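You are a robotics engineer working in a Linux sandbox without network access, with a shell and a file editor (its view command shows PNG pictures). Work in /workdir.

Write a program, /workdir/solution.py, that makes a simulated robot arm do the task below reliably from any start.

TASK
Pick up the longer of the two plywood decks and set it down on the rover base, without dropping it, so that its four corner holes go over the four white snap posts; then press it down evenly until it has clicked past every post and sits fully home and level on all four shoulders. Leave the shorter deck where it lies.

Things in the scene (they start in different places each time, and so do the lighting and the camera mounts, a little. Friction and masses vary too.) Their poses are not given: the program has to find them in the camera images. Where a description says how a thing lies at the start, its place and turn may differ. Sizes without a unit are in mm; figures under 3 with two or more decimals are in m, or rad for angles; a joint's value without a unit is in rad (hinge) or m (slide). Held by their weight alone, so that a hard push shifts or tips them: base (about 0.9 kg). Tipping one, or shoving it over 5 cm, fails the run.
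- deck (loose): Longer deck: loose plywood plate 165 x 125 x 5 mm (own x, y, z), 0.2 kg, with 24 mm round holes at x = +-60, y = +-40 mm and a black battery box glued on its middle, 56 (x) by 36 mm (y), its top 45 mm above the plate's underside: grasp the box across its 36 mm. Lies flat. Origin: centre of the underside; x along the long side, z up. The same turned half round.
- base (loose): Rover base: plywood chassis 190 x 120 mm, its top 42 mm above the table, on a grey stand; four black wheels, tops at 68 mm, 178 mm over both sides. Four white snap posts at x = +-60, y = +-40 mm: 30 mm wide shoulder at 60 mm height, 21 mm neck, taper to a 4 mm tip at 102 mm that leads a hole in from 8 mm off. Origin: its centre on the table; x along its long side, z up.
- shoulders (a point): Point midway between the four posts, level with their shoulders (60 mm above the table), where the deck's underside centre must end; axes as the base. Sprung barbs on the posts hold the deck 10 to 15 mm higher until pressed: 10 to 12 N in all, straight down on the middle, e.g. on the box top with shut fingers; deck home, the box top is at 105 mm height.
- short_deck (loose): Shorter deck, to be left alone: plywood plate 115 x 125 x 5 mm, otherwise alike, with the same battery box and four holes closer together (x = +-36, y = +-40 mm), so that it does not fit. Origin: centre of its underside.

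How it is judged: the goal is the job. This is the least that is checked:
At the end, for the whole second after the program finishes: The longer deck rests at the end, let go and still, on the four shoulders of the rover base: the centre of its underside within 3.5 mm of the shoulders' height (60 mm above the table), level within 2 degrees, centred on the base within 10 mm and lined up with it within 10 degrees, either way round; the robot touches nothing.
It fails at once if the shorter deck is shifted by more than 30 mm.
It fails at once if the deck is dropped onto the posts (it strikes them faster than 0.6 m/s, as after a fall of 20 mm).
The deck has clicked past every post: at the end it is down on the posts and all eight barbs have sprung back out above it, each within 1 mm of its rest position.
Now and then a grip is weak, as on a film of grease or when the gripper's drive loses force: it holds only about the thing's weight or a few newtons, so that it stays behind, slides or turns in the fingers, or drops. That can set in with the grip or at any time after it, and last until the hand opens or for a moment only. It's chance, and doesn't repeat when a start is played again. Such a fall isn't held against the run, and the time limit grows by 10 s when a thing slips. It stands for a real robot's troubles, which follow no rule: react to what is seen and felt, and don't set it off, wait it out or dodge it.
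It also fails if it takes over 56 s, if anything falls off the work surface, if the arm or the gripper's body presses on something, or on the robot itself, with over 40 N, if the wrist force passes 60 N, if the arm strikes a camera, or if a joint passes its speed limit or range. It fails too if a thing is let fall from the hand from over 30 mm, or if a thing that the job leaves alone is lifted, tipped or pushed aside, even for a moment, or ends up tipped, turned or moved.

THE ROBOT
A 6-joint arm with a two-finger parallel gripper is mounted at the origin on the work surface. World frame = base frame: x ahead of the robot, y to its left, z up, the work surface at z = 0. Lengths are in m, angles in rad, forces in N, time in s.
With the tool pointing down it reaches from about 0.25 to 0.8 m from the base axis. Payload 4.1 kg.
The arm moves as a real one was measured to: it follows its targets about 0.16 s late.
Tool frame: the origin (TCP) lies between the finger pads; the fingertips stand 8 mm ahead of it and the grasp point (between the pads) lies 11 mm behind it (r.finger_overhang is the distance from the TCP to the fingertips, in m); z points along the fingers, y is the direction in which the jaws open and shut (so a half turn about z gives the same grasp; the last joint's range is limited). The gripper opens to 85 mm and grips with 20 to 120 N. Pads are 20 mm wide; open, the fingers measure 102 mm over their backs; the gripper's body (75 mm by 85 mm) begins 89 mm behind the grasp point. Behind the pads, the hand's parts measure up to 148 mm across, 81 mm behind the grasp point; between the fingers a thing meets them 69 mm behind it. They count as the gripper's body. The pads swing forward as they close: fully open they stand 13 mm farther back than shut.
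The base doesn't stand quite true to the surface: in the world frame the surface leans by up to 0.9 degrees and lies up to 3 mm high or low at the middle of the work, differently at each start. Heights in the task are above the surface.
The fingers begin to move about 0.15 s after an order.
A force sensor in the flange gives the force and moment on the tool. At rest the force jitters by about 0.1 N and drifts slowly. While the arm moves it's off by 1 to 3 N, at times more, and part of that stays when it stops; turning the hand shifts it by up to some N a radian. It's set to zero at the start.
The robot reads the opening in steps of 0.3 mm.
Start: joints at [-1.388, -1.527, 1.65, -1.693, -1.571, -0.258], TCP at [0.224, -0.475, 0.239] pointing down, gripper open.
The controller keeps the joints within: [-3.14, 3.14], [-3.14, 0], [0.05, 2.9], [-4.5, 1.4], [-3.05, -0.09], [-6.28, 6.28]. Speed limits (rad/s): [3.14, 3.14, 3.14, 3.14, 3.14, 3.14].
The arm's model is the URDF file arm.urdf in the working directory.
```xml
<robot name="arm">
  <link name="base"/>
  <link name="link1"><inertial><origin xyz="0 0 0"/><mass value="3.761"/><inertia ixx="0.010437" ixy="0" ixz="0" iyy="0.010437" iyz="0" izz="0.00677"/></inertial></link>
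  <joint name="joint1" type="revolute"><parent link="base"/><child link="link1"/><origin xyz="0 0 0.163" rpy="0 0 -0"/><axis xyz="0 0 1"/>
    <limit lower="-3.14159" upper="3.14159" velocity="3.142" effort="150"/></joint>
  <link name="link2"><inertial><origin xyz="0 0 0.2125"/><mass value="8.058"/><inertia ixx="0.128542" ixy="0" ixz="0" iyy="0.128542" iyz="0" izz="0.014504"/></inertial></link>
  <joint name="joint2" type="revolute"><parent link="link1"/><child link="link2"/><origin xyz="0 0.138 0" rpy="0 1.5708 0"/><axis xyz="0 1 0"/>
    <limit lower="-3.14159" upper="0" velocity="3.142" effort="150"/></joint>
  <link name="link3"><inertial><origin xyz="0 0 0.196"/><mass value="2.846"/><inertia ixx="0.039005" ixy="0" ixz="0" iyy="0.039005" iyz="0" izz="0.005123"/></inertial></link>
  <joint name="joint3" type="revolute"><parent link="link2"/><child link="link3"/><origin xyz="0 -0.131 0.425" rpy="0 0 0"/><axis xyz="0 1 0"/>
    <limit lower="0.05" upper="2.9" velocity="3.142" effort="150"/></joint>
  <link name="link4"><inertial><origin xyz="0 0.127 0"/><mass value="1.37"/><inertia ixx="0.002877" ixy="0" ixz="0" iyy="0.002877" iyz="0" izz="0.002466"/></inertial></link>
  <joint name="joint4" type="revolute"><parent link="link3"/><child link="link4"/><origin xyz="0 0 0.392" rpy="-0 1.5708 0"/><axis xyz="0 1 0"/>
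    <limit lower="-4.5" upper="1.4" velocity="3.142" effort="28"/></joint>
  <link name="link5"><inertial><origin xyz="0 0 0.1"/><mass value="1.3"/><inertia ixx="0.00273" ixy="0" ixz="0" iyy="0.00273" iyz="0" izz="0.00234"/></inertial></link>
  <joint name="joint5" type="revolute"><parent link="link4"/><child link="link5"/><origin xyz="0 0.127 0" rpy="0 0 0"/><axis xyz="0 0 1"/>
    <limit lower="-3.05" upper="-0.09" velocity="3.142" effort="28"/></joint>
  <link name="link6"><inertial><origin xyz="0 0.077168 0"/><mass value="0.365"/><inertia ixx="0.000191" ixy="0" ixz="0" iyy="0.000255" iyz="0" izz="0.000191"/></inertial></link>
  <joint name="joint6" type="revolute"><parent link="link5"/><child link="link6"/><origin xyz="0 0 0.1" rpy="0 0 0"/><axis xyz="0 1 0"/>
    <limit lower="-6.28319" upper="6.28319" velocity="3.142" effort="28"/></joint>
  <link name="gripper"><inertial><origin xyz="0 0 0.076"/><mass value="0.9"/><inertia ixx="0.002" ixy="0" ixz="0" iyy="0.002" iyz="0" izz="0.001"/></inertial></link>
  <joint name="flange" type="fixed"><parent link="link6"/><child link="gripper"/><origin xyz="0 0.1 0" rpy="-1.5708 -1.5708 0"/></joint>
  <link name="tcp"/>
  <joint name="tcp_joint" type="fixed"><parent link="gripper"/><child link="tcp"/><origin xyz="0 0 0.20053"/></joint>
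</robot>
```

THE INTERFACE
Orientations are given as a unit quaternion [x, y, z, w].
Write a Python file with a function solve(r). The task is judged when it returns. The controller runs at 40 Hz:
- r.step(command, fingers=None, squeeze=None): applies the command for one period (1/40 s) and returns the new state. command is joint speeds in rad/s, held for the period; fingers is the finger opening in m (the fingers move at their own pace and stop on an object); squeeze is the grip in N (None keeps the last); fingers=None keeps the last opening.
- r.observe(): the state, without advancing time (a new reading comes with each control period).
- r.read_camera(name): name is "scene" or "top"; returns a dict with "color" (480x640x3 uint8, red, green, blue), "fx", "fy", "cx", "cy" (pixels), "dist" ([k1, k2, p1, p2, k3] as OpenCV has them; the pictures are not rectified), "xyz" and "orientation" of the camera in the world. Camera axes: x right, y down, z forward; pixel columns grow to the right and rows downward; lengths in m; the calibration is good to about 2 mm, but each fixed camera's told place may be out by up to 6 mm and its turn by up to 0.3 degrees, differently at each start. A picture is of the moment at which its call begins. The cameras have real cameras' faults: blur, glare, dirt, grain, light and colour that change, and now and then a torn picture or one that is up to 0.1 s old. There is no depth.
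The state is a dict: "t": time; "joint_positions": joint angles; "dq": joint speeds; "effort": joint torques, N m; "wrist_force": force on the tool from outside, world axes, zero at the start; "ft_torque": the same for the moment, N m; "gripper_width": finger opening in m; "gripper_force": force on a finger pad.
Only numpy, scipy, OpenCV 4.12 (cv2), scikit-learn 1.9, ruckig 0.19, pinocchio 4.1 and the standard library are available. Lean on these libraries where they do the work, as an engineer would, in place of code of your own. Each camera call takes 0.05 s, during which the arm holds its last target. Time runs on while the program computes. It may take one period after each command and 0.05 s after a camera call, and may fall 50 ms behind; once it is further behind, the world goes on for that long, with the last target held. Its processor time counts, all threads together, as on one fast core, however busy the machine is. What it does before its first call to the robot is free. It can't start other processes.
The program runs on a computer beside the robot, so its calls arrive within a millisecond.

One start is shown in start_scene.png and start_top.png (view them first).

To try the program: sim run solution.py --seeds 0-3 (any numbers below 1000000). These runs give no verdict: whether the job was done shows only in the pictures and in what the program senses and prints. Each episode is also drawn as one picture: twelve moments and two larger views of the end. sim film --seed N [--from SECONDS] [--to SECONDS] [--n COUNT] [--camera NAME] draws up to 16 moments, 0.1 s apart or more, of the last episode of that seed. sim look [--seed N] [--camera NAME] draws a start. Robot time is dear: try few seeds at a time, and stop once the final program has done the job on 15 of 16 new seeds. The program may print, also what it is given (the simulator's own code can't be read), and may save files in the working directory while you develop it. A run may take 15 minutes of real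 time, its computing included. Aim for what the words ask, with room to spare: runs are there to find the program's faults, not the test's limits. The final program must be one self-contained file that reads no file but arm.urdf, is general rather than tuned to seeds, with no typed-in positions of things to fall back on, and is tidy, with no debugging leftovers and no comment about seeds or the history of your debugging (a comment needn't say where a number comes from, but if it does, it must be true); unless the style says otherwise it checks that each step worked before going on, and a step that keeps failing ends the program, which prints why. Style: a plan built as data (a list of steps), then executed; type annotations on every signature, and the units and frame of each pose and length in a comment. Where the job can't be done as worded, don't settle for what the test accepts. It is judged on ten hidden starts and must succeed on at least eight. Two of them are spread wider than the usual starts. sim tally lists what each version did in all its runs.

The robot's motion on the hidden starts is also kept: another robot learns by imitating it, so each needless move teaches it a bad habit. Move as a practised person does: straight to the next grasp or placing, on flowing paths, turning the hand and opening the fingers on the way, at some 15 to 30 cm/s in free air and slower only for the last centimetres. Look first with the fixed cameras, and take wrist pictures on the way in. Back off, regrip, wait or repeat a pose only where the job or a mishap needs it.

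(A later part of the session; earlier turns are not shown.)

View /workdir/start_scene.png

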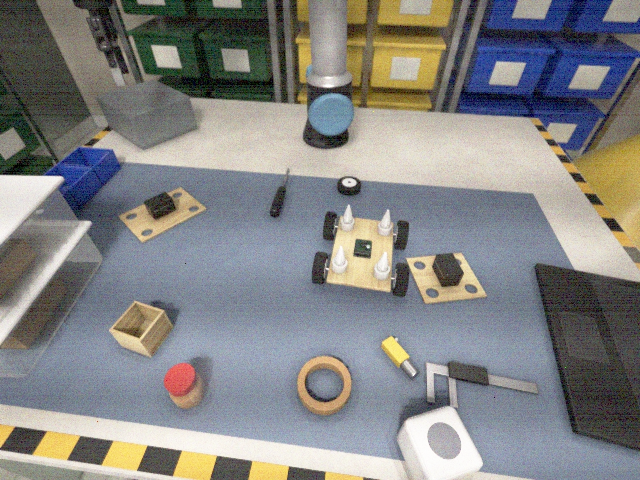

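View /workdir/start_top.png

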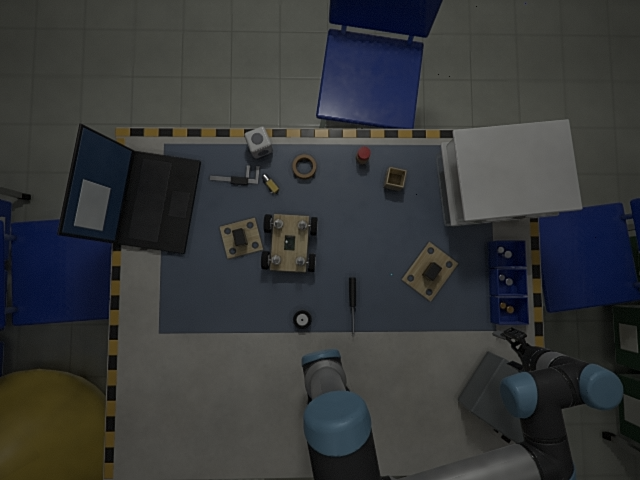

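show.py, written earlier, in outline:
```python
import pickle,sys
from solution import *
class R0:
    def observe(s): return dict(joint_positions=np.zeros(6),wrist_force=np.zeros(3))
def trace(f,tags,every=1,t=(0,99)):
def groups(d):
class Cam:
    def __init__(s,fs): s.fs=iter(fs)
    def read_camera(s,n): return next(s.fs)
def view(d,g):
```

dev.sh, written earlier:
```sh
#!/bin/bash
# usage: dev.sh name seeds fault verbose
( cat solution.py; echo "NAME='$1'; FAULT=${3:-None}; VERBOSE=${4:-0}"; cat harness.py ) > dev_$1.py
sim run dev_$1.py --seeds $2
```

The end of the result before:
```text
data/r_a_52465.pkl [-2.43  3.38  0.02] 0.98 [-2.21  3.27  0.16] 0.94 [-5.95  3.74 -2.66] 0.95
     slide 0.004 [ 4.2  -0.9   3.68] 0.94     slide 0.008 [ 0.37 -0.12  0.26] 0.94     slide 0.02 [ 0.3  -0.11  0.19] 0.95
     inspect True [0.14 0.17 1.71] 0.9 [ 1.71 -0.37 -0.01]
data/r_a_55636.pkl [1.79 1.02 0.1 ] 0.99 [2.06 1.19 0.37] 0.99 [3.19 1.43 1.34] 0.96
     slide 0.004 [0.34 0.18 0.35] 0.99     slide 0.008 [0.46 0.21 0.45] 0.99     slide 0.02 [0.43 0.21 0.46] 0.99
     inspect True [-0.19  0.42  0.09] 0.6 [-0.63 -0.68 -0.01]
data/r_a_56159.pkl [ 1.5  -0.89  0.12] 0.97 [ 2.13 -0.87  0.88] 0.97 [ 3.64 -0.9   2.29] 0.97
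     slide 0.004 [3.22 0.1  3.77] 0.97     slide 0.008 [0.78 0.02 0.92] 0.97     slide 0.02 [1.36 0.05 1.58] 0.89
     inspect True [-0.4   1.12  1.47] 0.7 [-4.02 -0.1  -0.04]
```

```bash
cd /workdir; ./dev.sh f0 4 "('carry',0.0,0.4)" 1; ./dev.sh f1 5 "('carry',1.2,0.3)" 1
```

```text
seed 4: ran (15.64 s, 0.29 s of it while the program computed)
  peaks (forces smoothed over 0.04 s; joint_speed as a share of its limit): {'wrist_N': 30.15, 'joint_speed': 0.58}
  printed:
    survey    0.00 +0.53 F[0 0 0] base [594.1 -18.5  -1.3] deck [485.  219.3   0.6] out [0. 0. 0.]
    reach     0.53 +3.55 F[1.7 3.2 1.9]
    grasp     4.08 +0.38 F[3.  0.6 2.7]
    INJECT 4.46
    carry     4.46 +0.88 F[3.5 1.7 3.5] LOWGRIP 0.0
    5.3 s, carry: the deck slipped out of the fingers
    withdraw  5.33 +0.75 F[1.2 0.9 2. ]
    locate    6.08 +0.38 F[0.3 0.4 0.7] seating [ 149.2 -216.   -59.9] [ -0.    0.  -74.7] match [(23, 72), (31, 72), (12, 90), (99, 93)]
    reach     6.47 +1.17 F[1.2 0.8 1.5]
    grasp     7.64 +0.38 F[3.2 0.7 2.1]
    carry     8.02 +2.07 F[4.  4.8 5.8]
    align    10.09 +0.33 F[0.3 1.4 0.6] seating [ 2.4  0.1 69.6] [0.  0.1 0.1] match [(96, 100)]
    seat     10.42 +2.62 F[ 8.2  2.7 32.1] seating [-0.9  0.1  1.5] [0.  0.2 0. ] Fend [-7.6  2.3 32.1]
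    withdraw 13.04 +1.00 F[ 8.6  3.3 31.6]
    inspect  14.04 +0.30 F[0.2 0.6 1.2] seating [-0.4  0.5  1.3] [ 1.2 -0.   0.1] match [(97, 88)]
    The deck is home on all four shoulders.
    data/r_f0_55433.pkl
seed 4 drawn, picture: /workdir/pics/film_19_4.png
1 run
seed 5: ran (23.32 s, 0.69 s of it while the program computed)
  peaks (forces smoothed over 0.04 s; joint_speed as a share of its limit): {'wrist_N': 29.51, 'joint_speed': 0.5}
  printed:
    survey    0.00 +0.55 F[0 0 0] base [498.5  78.9  -0.9] deck [404.1 387.6   2.5] out [0. 0. 0.]
    reach     0.55 +4.03 F[2.2 2.2 2.2]
    grasp     4.58 +0.38 F[4.  1.9 2.2]
    INJECT 6.15
    carry     4.95 +1.95 F[5.4 4.3 6.6] LOWGRIP 0.0
    6.9 s, carry: the deck slipped out of the fingers
    withdraw  6.90 +0.75 F[0.9 1.3 1.6]
    locate    7.65 +4.04 F[1.9 2.5 1.5] seating [  72.  -190.9  -59.7] [  0.5  -0.  -22. ] match [(7, 88), (5, 88), (24, 100), (4, 98), (99, 91)]
    reach    11.69 +3.70 F[2.5 2.1 1.7]
    grasp    15.39 +0.38 F[2.3 1.1 3.9]
    carry    15.77 +1.90 F[3.7 3.  6.7]
    align    17.67 +0.33 F[0.6 0.7 0.6] seating [-0.1 -1.  70.1] [ 0.  -0.  -0.6] match [(96, 94)]
    seat     17.99 +2.70 F[ 8.7  2.2 31.2] seating [-0.7  0.   0.2] [0.  0.2 0. ] Fend [-8.4  0.9 31.2]
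    withdraw 20.69 +1.00 F[ 9.7  1.7 30. ]
    inspect  21.69 +0.32 F[0.4 0.2 1.1] seating [-0.2  0.4  1.8] [ 0.5 -0.1 -0.1] match [(97, 92)]
    The deck is home on all four shoulders.
    data/r_f1_55462.pkl
seed 5 drawn, picture: /workdir/pics/film_20_5.png
1 run
```

```bash
cd /workdir; ./dev.sh f2 8 "('carry',1.35,0.3)" 1; ./dev.sh f3 13 "('carry',1.55,0.3)" 1;  ./dev.sh f4 14 "('seat',0.2,0.3)" 1
```

```text
seed 8: ran (22.76 s, 0.68 s of it while the program computed)
  peaks (forces smoothed over 0.04 s; joint_speed as a share of its limit): {'wrist_N': 28.07, 'joint_speed': 0.28}
  printed:
    survey    0.00 +0.54 F[0 0 0] base [601.3   1.4  -2. ] deck [455.3 282.6  -1.9] out [0. 0. 0.]
    reach     0.54 +3.73 F[6.8 2.3 1.6]
    grasp     4.27 +0.38 F[1.9 0.8 3.5]
    INJECT 6.02
    carry     4.64 +2.12 F[3.8 1.6 6.4] LOWGRIP 0.0
    6.8 s, carry: the deck slipped out of the fingers
    withdraw  6.77 +0.75 F[1.  1.6 1.8]
    locate    7.52 +3.84 F[7.3 2.3 2. ] seating [-61.4 158.3 -59.9] [ 0.3 -0.   4.8] match [(0, 96), (6, 96), (16, 80), (0, 100), (99, 97)]
    reach    11.36 +3.35 F[7.3 2.5 1.7]
    grasp    14.71 +0.38 F[1.7 0.9 3. ]
    carry    15.08 +1.90 F[2.9 2.9 6.3]
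    align    16.98 +0.35 F[0.5 1.6 0.3] seating [-0.9 -1.8 70.1] [-0.   0.1 -0.1] match [(80, 100)]
    seat     17.33 +2.75 F[ 9.   1.9 29.6] seating [ 0.2 -0.1  0.2] [-0.1 -0.2  0. ] Fend [-7. -0. 29.]
    withdraw 20.08 +1.00 F[ 7.8  1.4 28.4]
    inspect  21.08 +0.32 F[0.3 1.1 1. ] seating [ 1.2 -0.3  3.9] [0.4 0.3 0.1] match [(87, 96)]
    The deck is home on all four shoulders.
    data/r_f2_52688.pkl
seed 8 drawn, picture: /workdir/pics/film_21_8.png
1 run
seed 13: ran (21.62 s, 1.32 s of it while the program computed)
  peaks (forces smoothed over 0.04 s; joint_speed as a share of its limit): {'wrist_N': 27.68, 'joint_speed': 0.42}
  printed:
    survey    0.00 +0.53 F[0 0 0] base [603.4 -39.2  -1.1] deck [ 524.5 -284.3   -1.2] out [0. 0. 0.]
    reach     0.53 +2.30 F[3.5 3.7 2. ]
    grasp     2.83 +0.38 F[2.4 2.1 2.1]
    INJECT 4.78
    carry     3.20 +2.05 F[3.4 2.6 7. ] LOWGRIP 0.0
    align     5.25 +0.59 F[0.9 1.  0.4] seating [ 51.  252.4 -60. ] [ 0.  -0.  13.5] match [(33, 100), (18, 100), (9, 100), (8, 93), (39, 100), (14, 100)] LOWGRIP 0.0
    5.4 s, align: the deck slipped out of the fingers
    withdraw  5.84 +1.10 F[1.3 1.2 1.5]
    locate    6.94 +4.09 F[2.2 1.9 1.1] seating [ 0.9 22.5 26.8] [44.9 -0.3 -0.2] match [(15, 88), (17, 84), (7, 100), (1, 66), (87, 92)]
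    reach    11.03 +2.90 F[2.3 2.2 1.9]
    grasp    13.93 +0.38 F[0.7 2.1 3.6]
    carry    14.31 +1.80 F[1.8 4.6 8.4]
    align    16.11 +0.20 F[0.5 0.5 0.2] seating [-0.1 -1.  70. ] [ 0.7 -0.1 -0.1] match [(96, 96)]
    seat     16.31 +2.65 F[ 7.2  2.8 29.8] seating [-0.8  0.2  1.1] [0.1 0.2 0. ] Fend [-7.2  2.5 29.8]
    withdraw 18.96 +1.00 F[ 7.3  2.5 28.6]
    inspect  19.96 +0.30 F[0.8 1.1 0.9] seating [-0.3  0.5  0.6] [ 0.8 -0.1 -0.1] match [(97, 80)]
    The deck is home on all four shoulders.
    data/r_f3_55460.pkl
seed 13 drawn, picture: /workdir/pics/film_22_13.png
1 run
seed 14: ran (9.84 s, 0.24 s of it while the program computed)
  peaks (forces smoothed over 0.04 s; joint_speed as a share of its limit): {'wrist_N': 58.53, 'joint_speed': 0.18}
  printed:
    survey    0.00 +0.54 F[0 0 0] base [471.2 -13.9  -1.2] deck [ 514.3 -319.5   -0.6] out [0. 0. 0.]
    reach     0.54 +2.23 F[1.8 1.6 1.4]
    grasp     2.77 +0.38 F[1.7 1.2 2.3]
    carry     3.14 +2.22 F[2.2 2.2 6.3]
    align     5.37 +0.33 F[0.7 0.6 0.7] seating [ 0.3  3.4 70.1] [0.  0.1 0.2] match [(90, 86)]
    INJECT 5.89
    seat      5.69 +1.62 F[17.5  5.5 60. ] seating [0.1 0.1 0.8] [0.2 0.4 0.1] Fend [-8.5  3.5 41. ] LOWGRIP 0.0
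    withdraw  7.32 +0.92 F[ 9.2  3.4 39.7]
    inspect   8.24 +0.30 F[0.7 0.6 0.8] seating [0.1 0.1 0.8] [0.3 0.1 0.2] match [(100, 96)]
    The deck is home on all four shoulders.
    data/r_f4_55166.pkl
seed 14 drawn, picture: /workdir/pics/film_23_14.png
1 run
```

View /workdir/pics/film_22_13.png

```bash
cd /workdir; python - <<'E'
from show import *
trace('data/r_f4_55166.pkl',['seat'],1,(5.9,8))
trace('data/r_f3_55460.pkl',['carry','align','withdraw'],2,(4.7,7))
E
```

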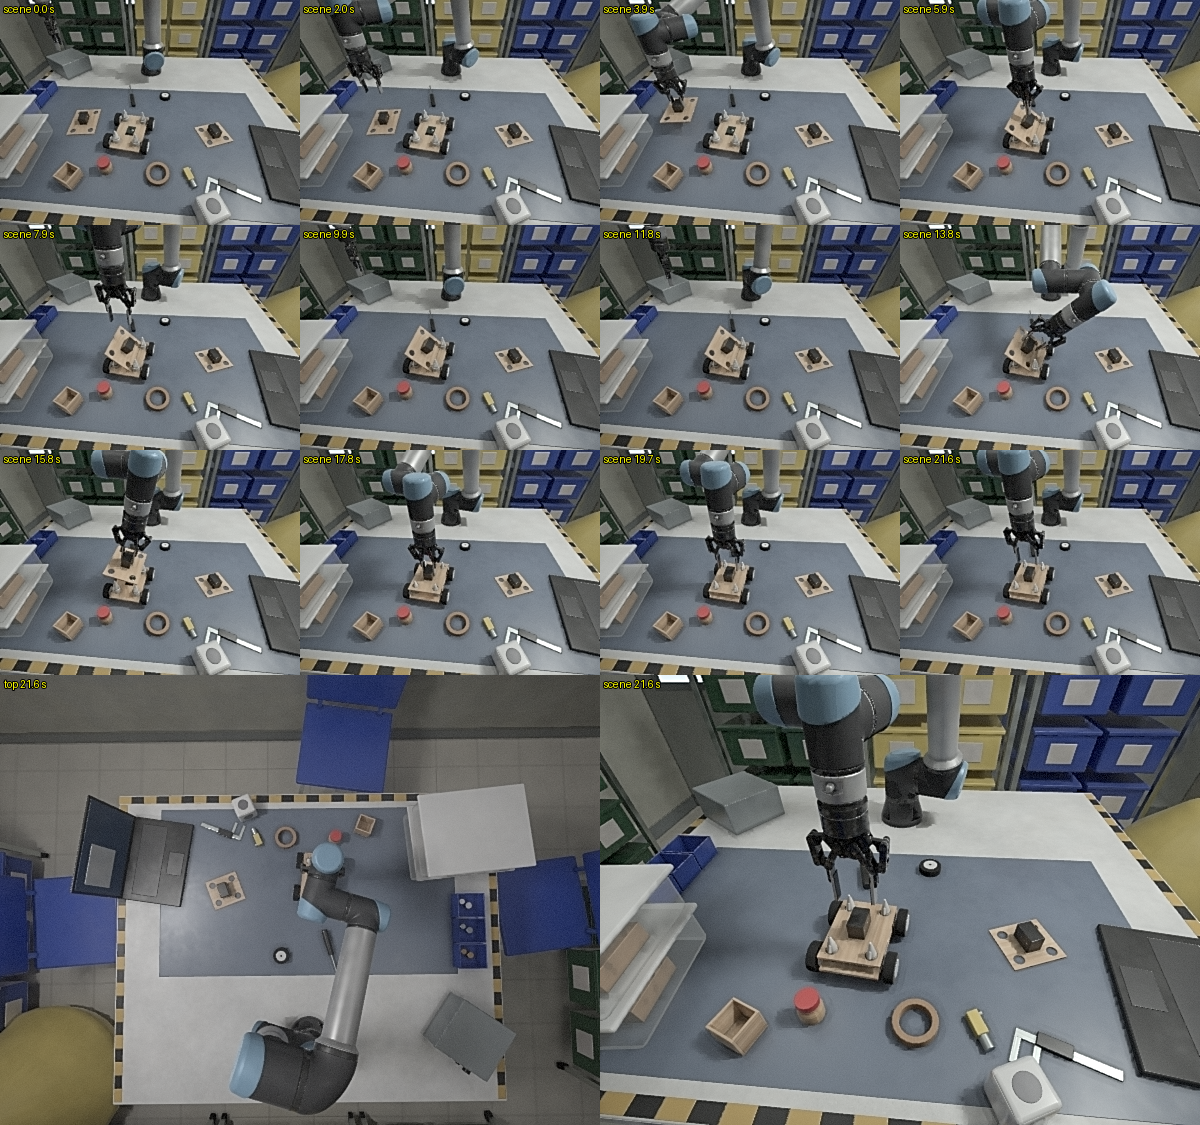

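```text
seat 5.92 [-0.6  -0.75 65.82] lead 10.3 [ 0.51  0.55 -1.49] [ 0.02  0.04 -0.02] 34.7 31.5
seat 5.94 [-0.48 -1.16 64.27] lead 10.6 [ 0.45  0.17 -1.5 ] [ 0.    0.02 -0.02] 34.7 31.5
seat 5.97 [-0.36 -1.6  62.59] lead 10.8 [ 0.78  0.39 -1.29] [-0.01  0.02 -0.02] 34.7 31.5
seat 5.99 [-0.26 -2.01 60.79] lead 10.7 [ 0.15 -0.15 -1.74] [-0.02  0.02 -0.01] 34.7 31.5
seat 6.02 [-0.19 -2.39 58.97] lead 10.4 [ 0.29 -0.31 -1.37] [-0.02  0.01 -0.02] 34.7 31.5
seat 6.04 [-0.11 -2.7  57.13] lead 10.1 [ 0.8  -0.21 -2.03] [-0.02  0.03  0.  ] 34.7 31.5
seat 6.07 [-0.09 -2.98 55.31] lead 9.6 [0.66 0.53 0.05] [ 0.01  0.   -0.01] 37.1 0.0
seat 6.09 [ 0.   -3.17 53.61] lead 9.2 [0.57 0.63 0.18] [-0.01  0.01 -0.03] 40.6 0.0
seat 6.12 [ 0.08 -3.33 51.97] lead 8.8 [ 0.35  0.26 -0.26] [-0.01 -0.   -0.01] 41.6 0.0
seat 6.14 [ 0.13 -3.45 50.39] lead 8.5 [ 0.53  0.23 -0.76] [-0.02  0.01 -0.01] 42.0 0.0
seat 6.17 [ 0.14 -3.51 48.85] lead 8.1 [ 0.83  0.61 -0.62] [-0.01  0.02 -0.01] 42.0 0.0
seat 6.19 [ 0.15 -3.58 47.37] lead 7.9 [ 1.45  1.1  -0.36] [-0.02  0.02 -0.01] 42.0 0.0
seat 6.22 [ 0.17 -3.63 45.99] lead 7.6 [0.88 0.67 0.16] [ 0.    0.01 -0.01] 42.0 0.0
seat 6.24 [ 0.16 -3.64 44.6 ] lead 7.4 [0.84 0.86 0.17] [ 0.01  0.02 -0.02] 42.0 0.0
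seat 6.27 [ 0.15 -3.67 43.33] lead 7.3 [ 0.12  1.18 -0.04] [ 0.    0.01 -0.01] 42.0 0.0
seat 6.29 [ 0.18 -3.68 42.06] lead 7.1 [ 0.15  0.5  -0.12] [ 0.    0.02 -0.01] 42.0 0.0
seat 6.32 [ 0.19 -3.69 40.85] lead 7.0 [0.3  0.59 0.31] [ 0.    0.02 -0.  ] 42.0 0.0
seat 6.34 [ 0.2  -3.72 39.62] lead 6.8 [ 0.06  0.08 -0.15] [-0.01  0.02 -0.01] 42.0 0.0
seat 6.37 [ 0.19 -3.69 38.41] lead 6.7 [-0.25  0.27 -0.45] [ 0.   -0.   -0.01] 39.6 0.0
seat 6.39 [ 0.19 -3.66 37.27] lead 6.6 [-0.58  4.27  2.  ] [1.12 0.3  0.02] 36.1 1.5
seat 6.42 [ 0.32 -3.73 36.29] lead 6.6 [-0.66  0.28  6.76] [ 0.    0.35 -0.01] 33.7 31.7
seat 6.44 [ 0.48 -3.79 35.37] lead 3.5 [-1.02  0.98 11.41] [ 0.1   0.62 -0.  ] 33.7 32.0
seat 6.47 [ 0.55 -3.89 34.47] lead 2.9 [-0.88  0.51 10.85] [0.01 0.42 0.  ] 33.7 32.1
seat 6.49 [ 0.64 -3.88 33.79] lead 2.6 [ 1.93 -0.    4.26] [-0.11 -0.29  0.01] 33.7 31.5
seat 6.52 [ 0.55 -3.87 33.17] lead 2.4 [ 2.54 -0.26  0.33] [-0.28 -0.36 -0.  ] 33.7 31.2
seat 6.54 [ 0.42 -3.83 32.62] lead 2.6 [ 1.91 -0.28  0.39] [-0.32 -0.33 -0.05] 33.7 31.2
seat 6.57 [ 0.37 -3.84 32.2 ] lead 3.2 [ 1.13 -0.54  1.46] [-0.27 -0.15 -0.06] 33.7 31.3
seat 6.59 [ 0.33 -3.84 31.8 ] lead 3.8 [ 0.47 -0.61  2.41] [-0.19  0.08 -0.05] 33.7 31.3
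seat 6.62 [ 0.34 -3.81 31.32] lead 4.3 [0.57 0.37 2.75] [-0.06  0.08 -0.01] 33.7 31.3
seat 6.64 [ 0.36 -3.8  30.8 ] lead 4.7 [0.51 0.72 2.8 ] [-0.04  0.08 -0.01] 33.7 31.3
seat 6.67 [ 0.36 -3.78 30.16] lead 5.0 [0.58 1.06 3.3 ] [-0.03  0.08  0.  ] 33.7 31.3
seat 6.69 [ 0.33 -3.79 29.42] lead 3.6 [0.51 0.98 2.69] [-0.03  0.07  0.  ] 33.7 31.3
seat 6.72 [ 0.36 -3.77 28.68] lead 3.3 [0.86 0.34 0.33] [-0.09 -0.12  0.01] 33.7 31.2
seat 6.74 [ 0.28 -3.74 27.89] lead 3.2 [ 2.12  0.74 -4.27] [-0.02 -0.36 -0.01] 33.7 30.8
seat 6.77 [ 0.12 -3.69 27.12] lead 3.4 [ 1.65  1.34 -6.22] [ 0.01 -0.36 -0.02] 33.7 30.6
seat 6.79 [ 0.01 -3.62 26.46] lead 3.6 [ 1.07  1.01 -4.84] [ 0.01 -0.13 -0.03] 33.7 30.8
seat 6.82 [-0.01 -3.62 25.87] lead 3.9 [ 0.45 -0.27 -2.89] [-0.02  0.   -0.01] 33.7 30.9
seat 6.84 [ 0.03 -3.65 25.29] lead 4.2 [ 0.22  0.18 -2.5 ] [-0.02  0.04 -0.01] 33.7 31.0
seat 6.87 [ 0.06 -3.65 24.63] lead 4.4 [-0.64  0.17 -1.23] [-0.06  0.19 -0.03] 33.7 31.1
seat 6.89 [ 0.17 -3.68 24.05] lead 4.7 [-6.91  3.66 21.82] [ 0.51  1.89 -0.02] 33.7 33.1
seat 6.92 [ 0.55 -3.82 23.87] lead 4.2 [-9.44  3.45 34.4 ] [ 0.65  2.85 -0.  ] 33.7 34.0
seat 6.94 [ 0.95 -3.97 23.75] lead 3.9 [-12.95   3.97  44.82] [0.92 3.73 0.02] 33.7 34.9
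seat 6.97 [ 1.26 -4.03 23.64] lead 3.7 [-14.91   4.86  52.22] [1.13 4.34 0.01] 33.7 35.5
seat 6.99 [ 1.44 -4.13 23.58] lead 3.5 [-16.63   4.98  56.21] [1.29 4.71 0.01] 33.7 35.8
seat 7.02 [ 1.69 -4.18 23.64] lead 3.4 [-15.62   4.61  56.81] [1.23 4.54 0.02] 33.7 35.9
seat 7.04 [ 1.74 -4.17 23.59] lead 3.2 [-15.17   5.05  57.41] [1.26 4.57 0.  ] 33.7 36.0
seat 7.07 [ 1.72 -4.18 23.58] lead 3.1 [-15.35   4.55  57.09] [1.26 4.49 0.01] 33.7 36.0
seat 7.09 [ 1.7  -4.17 23.58] lead 2.1 [-13.69   4.19  55.2 ] [1.17 3.98 0.03] 33.7 35.8
seat 7.12 [ 1.68 -4.16 23.62] lead 1.1 [-11.53   3.89  51.91] [1.05 3.35 0.02] 33.7 35.5
seat 7.14 [ 1.67 -4.14 23.67] lead 0.1 [-9.5   3.61 46.2 ] [0.91 2.78 0.02] 33.7 35.0
seat 7.17 [ 1.71 -4.16 23.8 ] lead 0.2 [-7.66  3.1  38.47] [0.78 2.27 0.01] 33.7 34.4
carry 4.75 [ -31.59 -100.57   69.69] lead -0.3 [ 0.93 -2.85 -2.78] [-0.01  0.02  0.07] 34.7 32.0
carry 4.80 [-27.26 -87.27  69.71] lead -0.3 [ 1.23 -2.32 -2.36] [-0.   -0.    0.07] 34.7 32.0
carry 4.85 [-22.94 -74.06  69.77] lead -0.2 [ 1.21 -1.95 -2.75] [ 0.02 -0.01  0.08] 34.7 32.0
carry 4.90 [-18.79 -61.05  69.74] lead -0.2 [ 1.72 -2.63 -3.22] [ 0.05 -0.01  0.08] 34.7 32.0
carry 4.95 [-14.81 -48.68  69.76] lead -0.2 [ 1.69 -2.71 -0.56] [-0.01 -0.03  0.07] 37.1 0.0
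carry 5.00 [-11.06 -37.36  69.93] lead -0.1 [ 1.18 -1.81  0.34] [ 0.09 -0.03  0.07] 41.6 0.0
carry 5.05 [ -7.94 -27.36  69.99] lead -0.0 [ 1.81 -1.45 -0.11] [ 0.18 -0.03  0.05] 42.0 0.0
carry 5.10 [ -5.29 -19.1   70.01] lead 0.0 [ 1.85 -2.41  0.02] [ 0.12 -0.04  0.09] 42.0 0.0
carry 5.15 [ -3.21 -12.5   70.04] lead 0.0 [ 2.58 -1.31  0.59] [ 0.13 -0.03  0.06] 42.0 0.0
carry 5.20 [-1.76 -7.66 70.  ] lead -0.0 [ 1.78 -1.31  0.14] [ 0.09 -0.03  0.07] 42.0 0.0
carry 5.25 [-0.74 -4.47 70.02] lead 0.0 [ 0.72 -1.33  0.12] [ 0.07 -0.02  0.07] 39.6 0.0
align 5.30 [-0.13 -2.52 70.01] lead 0.0 [ 1.57 -1.69  0.15] [ 0.06 -0.02  0.07] 32.3 0.0
align 5.35 [ 0.2  -1.42 70.01] lead 0.0 [ 1.47 -2.24  0.24] [ 0.02 -0.    0.06] 25.0 0.0
align 5.40 [ 0.36 -0.86 69.99] lead -0.0 [ 1.2  -2.35  0.38] [ 0.02 -0.    0.05] 17.3 0.0
withdraw 5.87 [ 0.56 -0.26 70.  ] lead -0.0 [ 1.6  -2.27  0.2 ] [-0.01 -0.01  0.06] 0.0 0.0
withdraw 5.92 [ 0.55 -0.23 69.99] lead -0.0 [ 1.62 -2.42  0.  ] [-0.   -0.01  0.07] 0.0 0.0
withdraw 5.97 [ 0.54 -0.25 69.99] lead -0.0 [ 1.63 -2.29  0.24] [-0.01 -0.01  0.07] 0.0 0.0
withdraw 6.02 [ 0.58 -0.27 70.02] lead 0.0 [ 1.44 -2.43  0.02] [-0.   -0.    0.06] 2.4 0.0
withdraw 6.07 [ 0.58 -0.26 70.04] lead 0.0 [ 1.54 -2.67  0.41] [-0.   -0.01  0.06] 9.7 0.0
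withdraw 6.12 [ 0.58 -0.28 70.01] lead 0.0 [ 1.49 -2.44  0.19] [-0.01  0.    0.07] 17.0 0.0
withdraw 6.17 [ 0.59 -0.27 70.02] lead 0.0 [ 1.48 -2.24  0.32] [-0.01 -0.    0.07] 24.6 0.0
withdraw 6.22 [ 0.59 -0.32 70.03] lead 0.0 [ 1.42 -2.45  0.33] [-0.02  0.    0.06] 32.3 0.0
withdraw 6.27 [ 0.58 -0.29 70.04] lead 0.0 [ 1.41 -2.17  0.24] [-0.02 -0.    0.06] 39.6 0.0
withdraw 6.32 [ 0.57 -0.24 70.01] lead 0.0 [ 1.39 -2.39  0.36] [-0.01  0.    0.05] 47.2 0.0
withdraw 6.37 [ 0.56 -0.26 70.  ] lead -0.3 [ 1.37 -2.41  0.43] [-0.01  0.01  0.06] 54.8 0.0
withdraw 6.42 [ 0.57 -0.24 70.04] lead -1.5 [ 1.37 -2.18  0.65] [-0.    0.01  0.06] 62.1 0.0
withdraw 6.47 [ 0.54 -0.28 70.36] lead -3.9 [ 1.61 -2.38 -0.04] [ 0.   -0.01  0.05] 64.9 0.0
withdraw 6.52 [ 0.49 -0.25 71.2 ] lead -7.5 [ 1.8  -2.18 -0.81] [-0.01 -0.02  0.05] 64.9 0.0
withdraw 6.57 [ 0.46 -0.23 73.05] lead -11.2 [ 2.14 -2.07 -0.67] [-0.01  0.01  0.06] 64.9 0.0
withdraw 6.62 [ 0.47 -0.27 76.18] lead -14.2 [ 1.18 -1.75 -1.29] [-0.01 -0.02  0.06] 64.9 0.0
withdraw 6.67 [ 0.53 -0.3  80.46] lead -16.0 [ 1.36 -2.54 -1.29] [-0.02 -0.02  0.09] 64.9 0.0
withdraw 6.72 [ 0.59 -0.28 85.51] lead -16.4 [ 0.97 -2.92 -0.92] [-0.01 -0.02  0.06] 64.9 0.0
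withdraw 6.77 [ 0.7  -0.33 91.02] lead -15.1 [ 0.92 -2.25 -0.39] [-0.02 -0.01  0.06] 64.9 0.0
withdraw 6.82 [ 0.78 -0.39 96.38] lead -12.3 [ 1.88 -2.96  0.33] [-0.02 -0.01  0.08] 64.9 0.0
withdraw 6.87 [  0.86  -0.37 101.06] lead -8.7 [ 1.04 -2.71  0.24] [-0.01 -0.01  0.06] 64.9 0.0
withdraw 6.92 [  0.91  -0.39 104.67] lead -5.3 [ 1.13 -1.96  0.23] [-0.01 -0.01  0.06] 64.9 0.0
```

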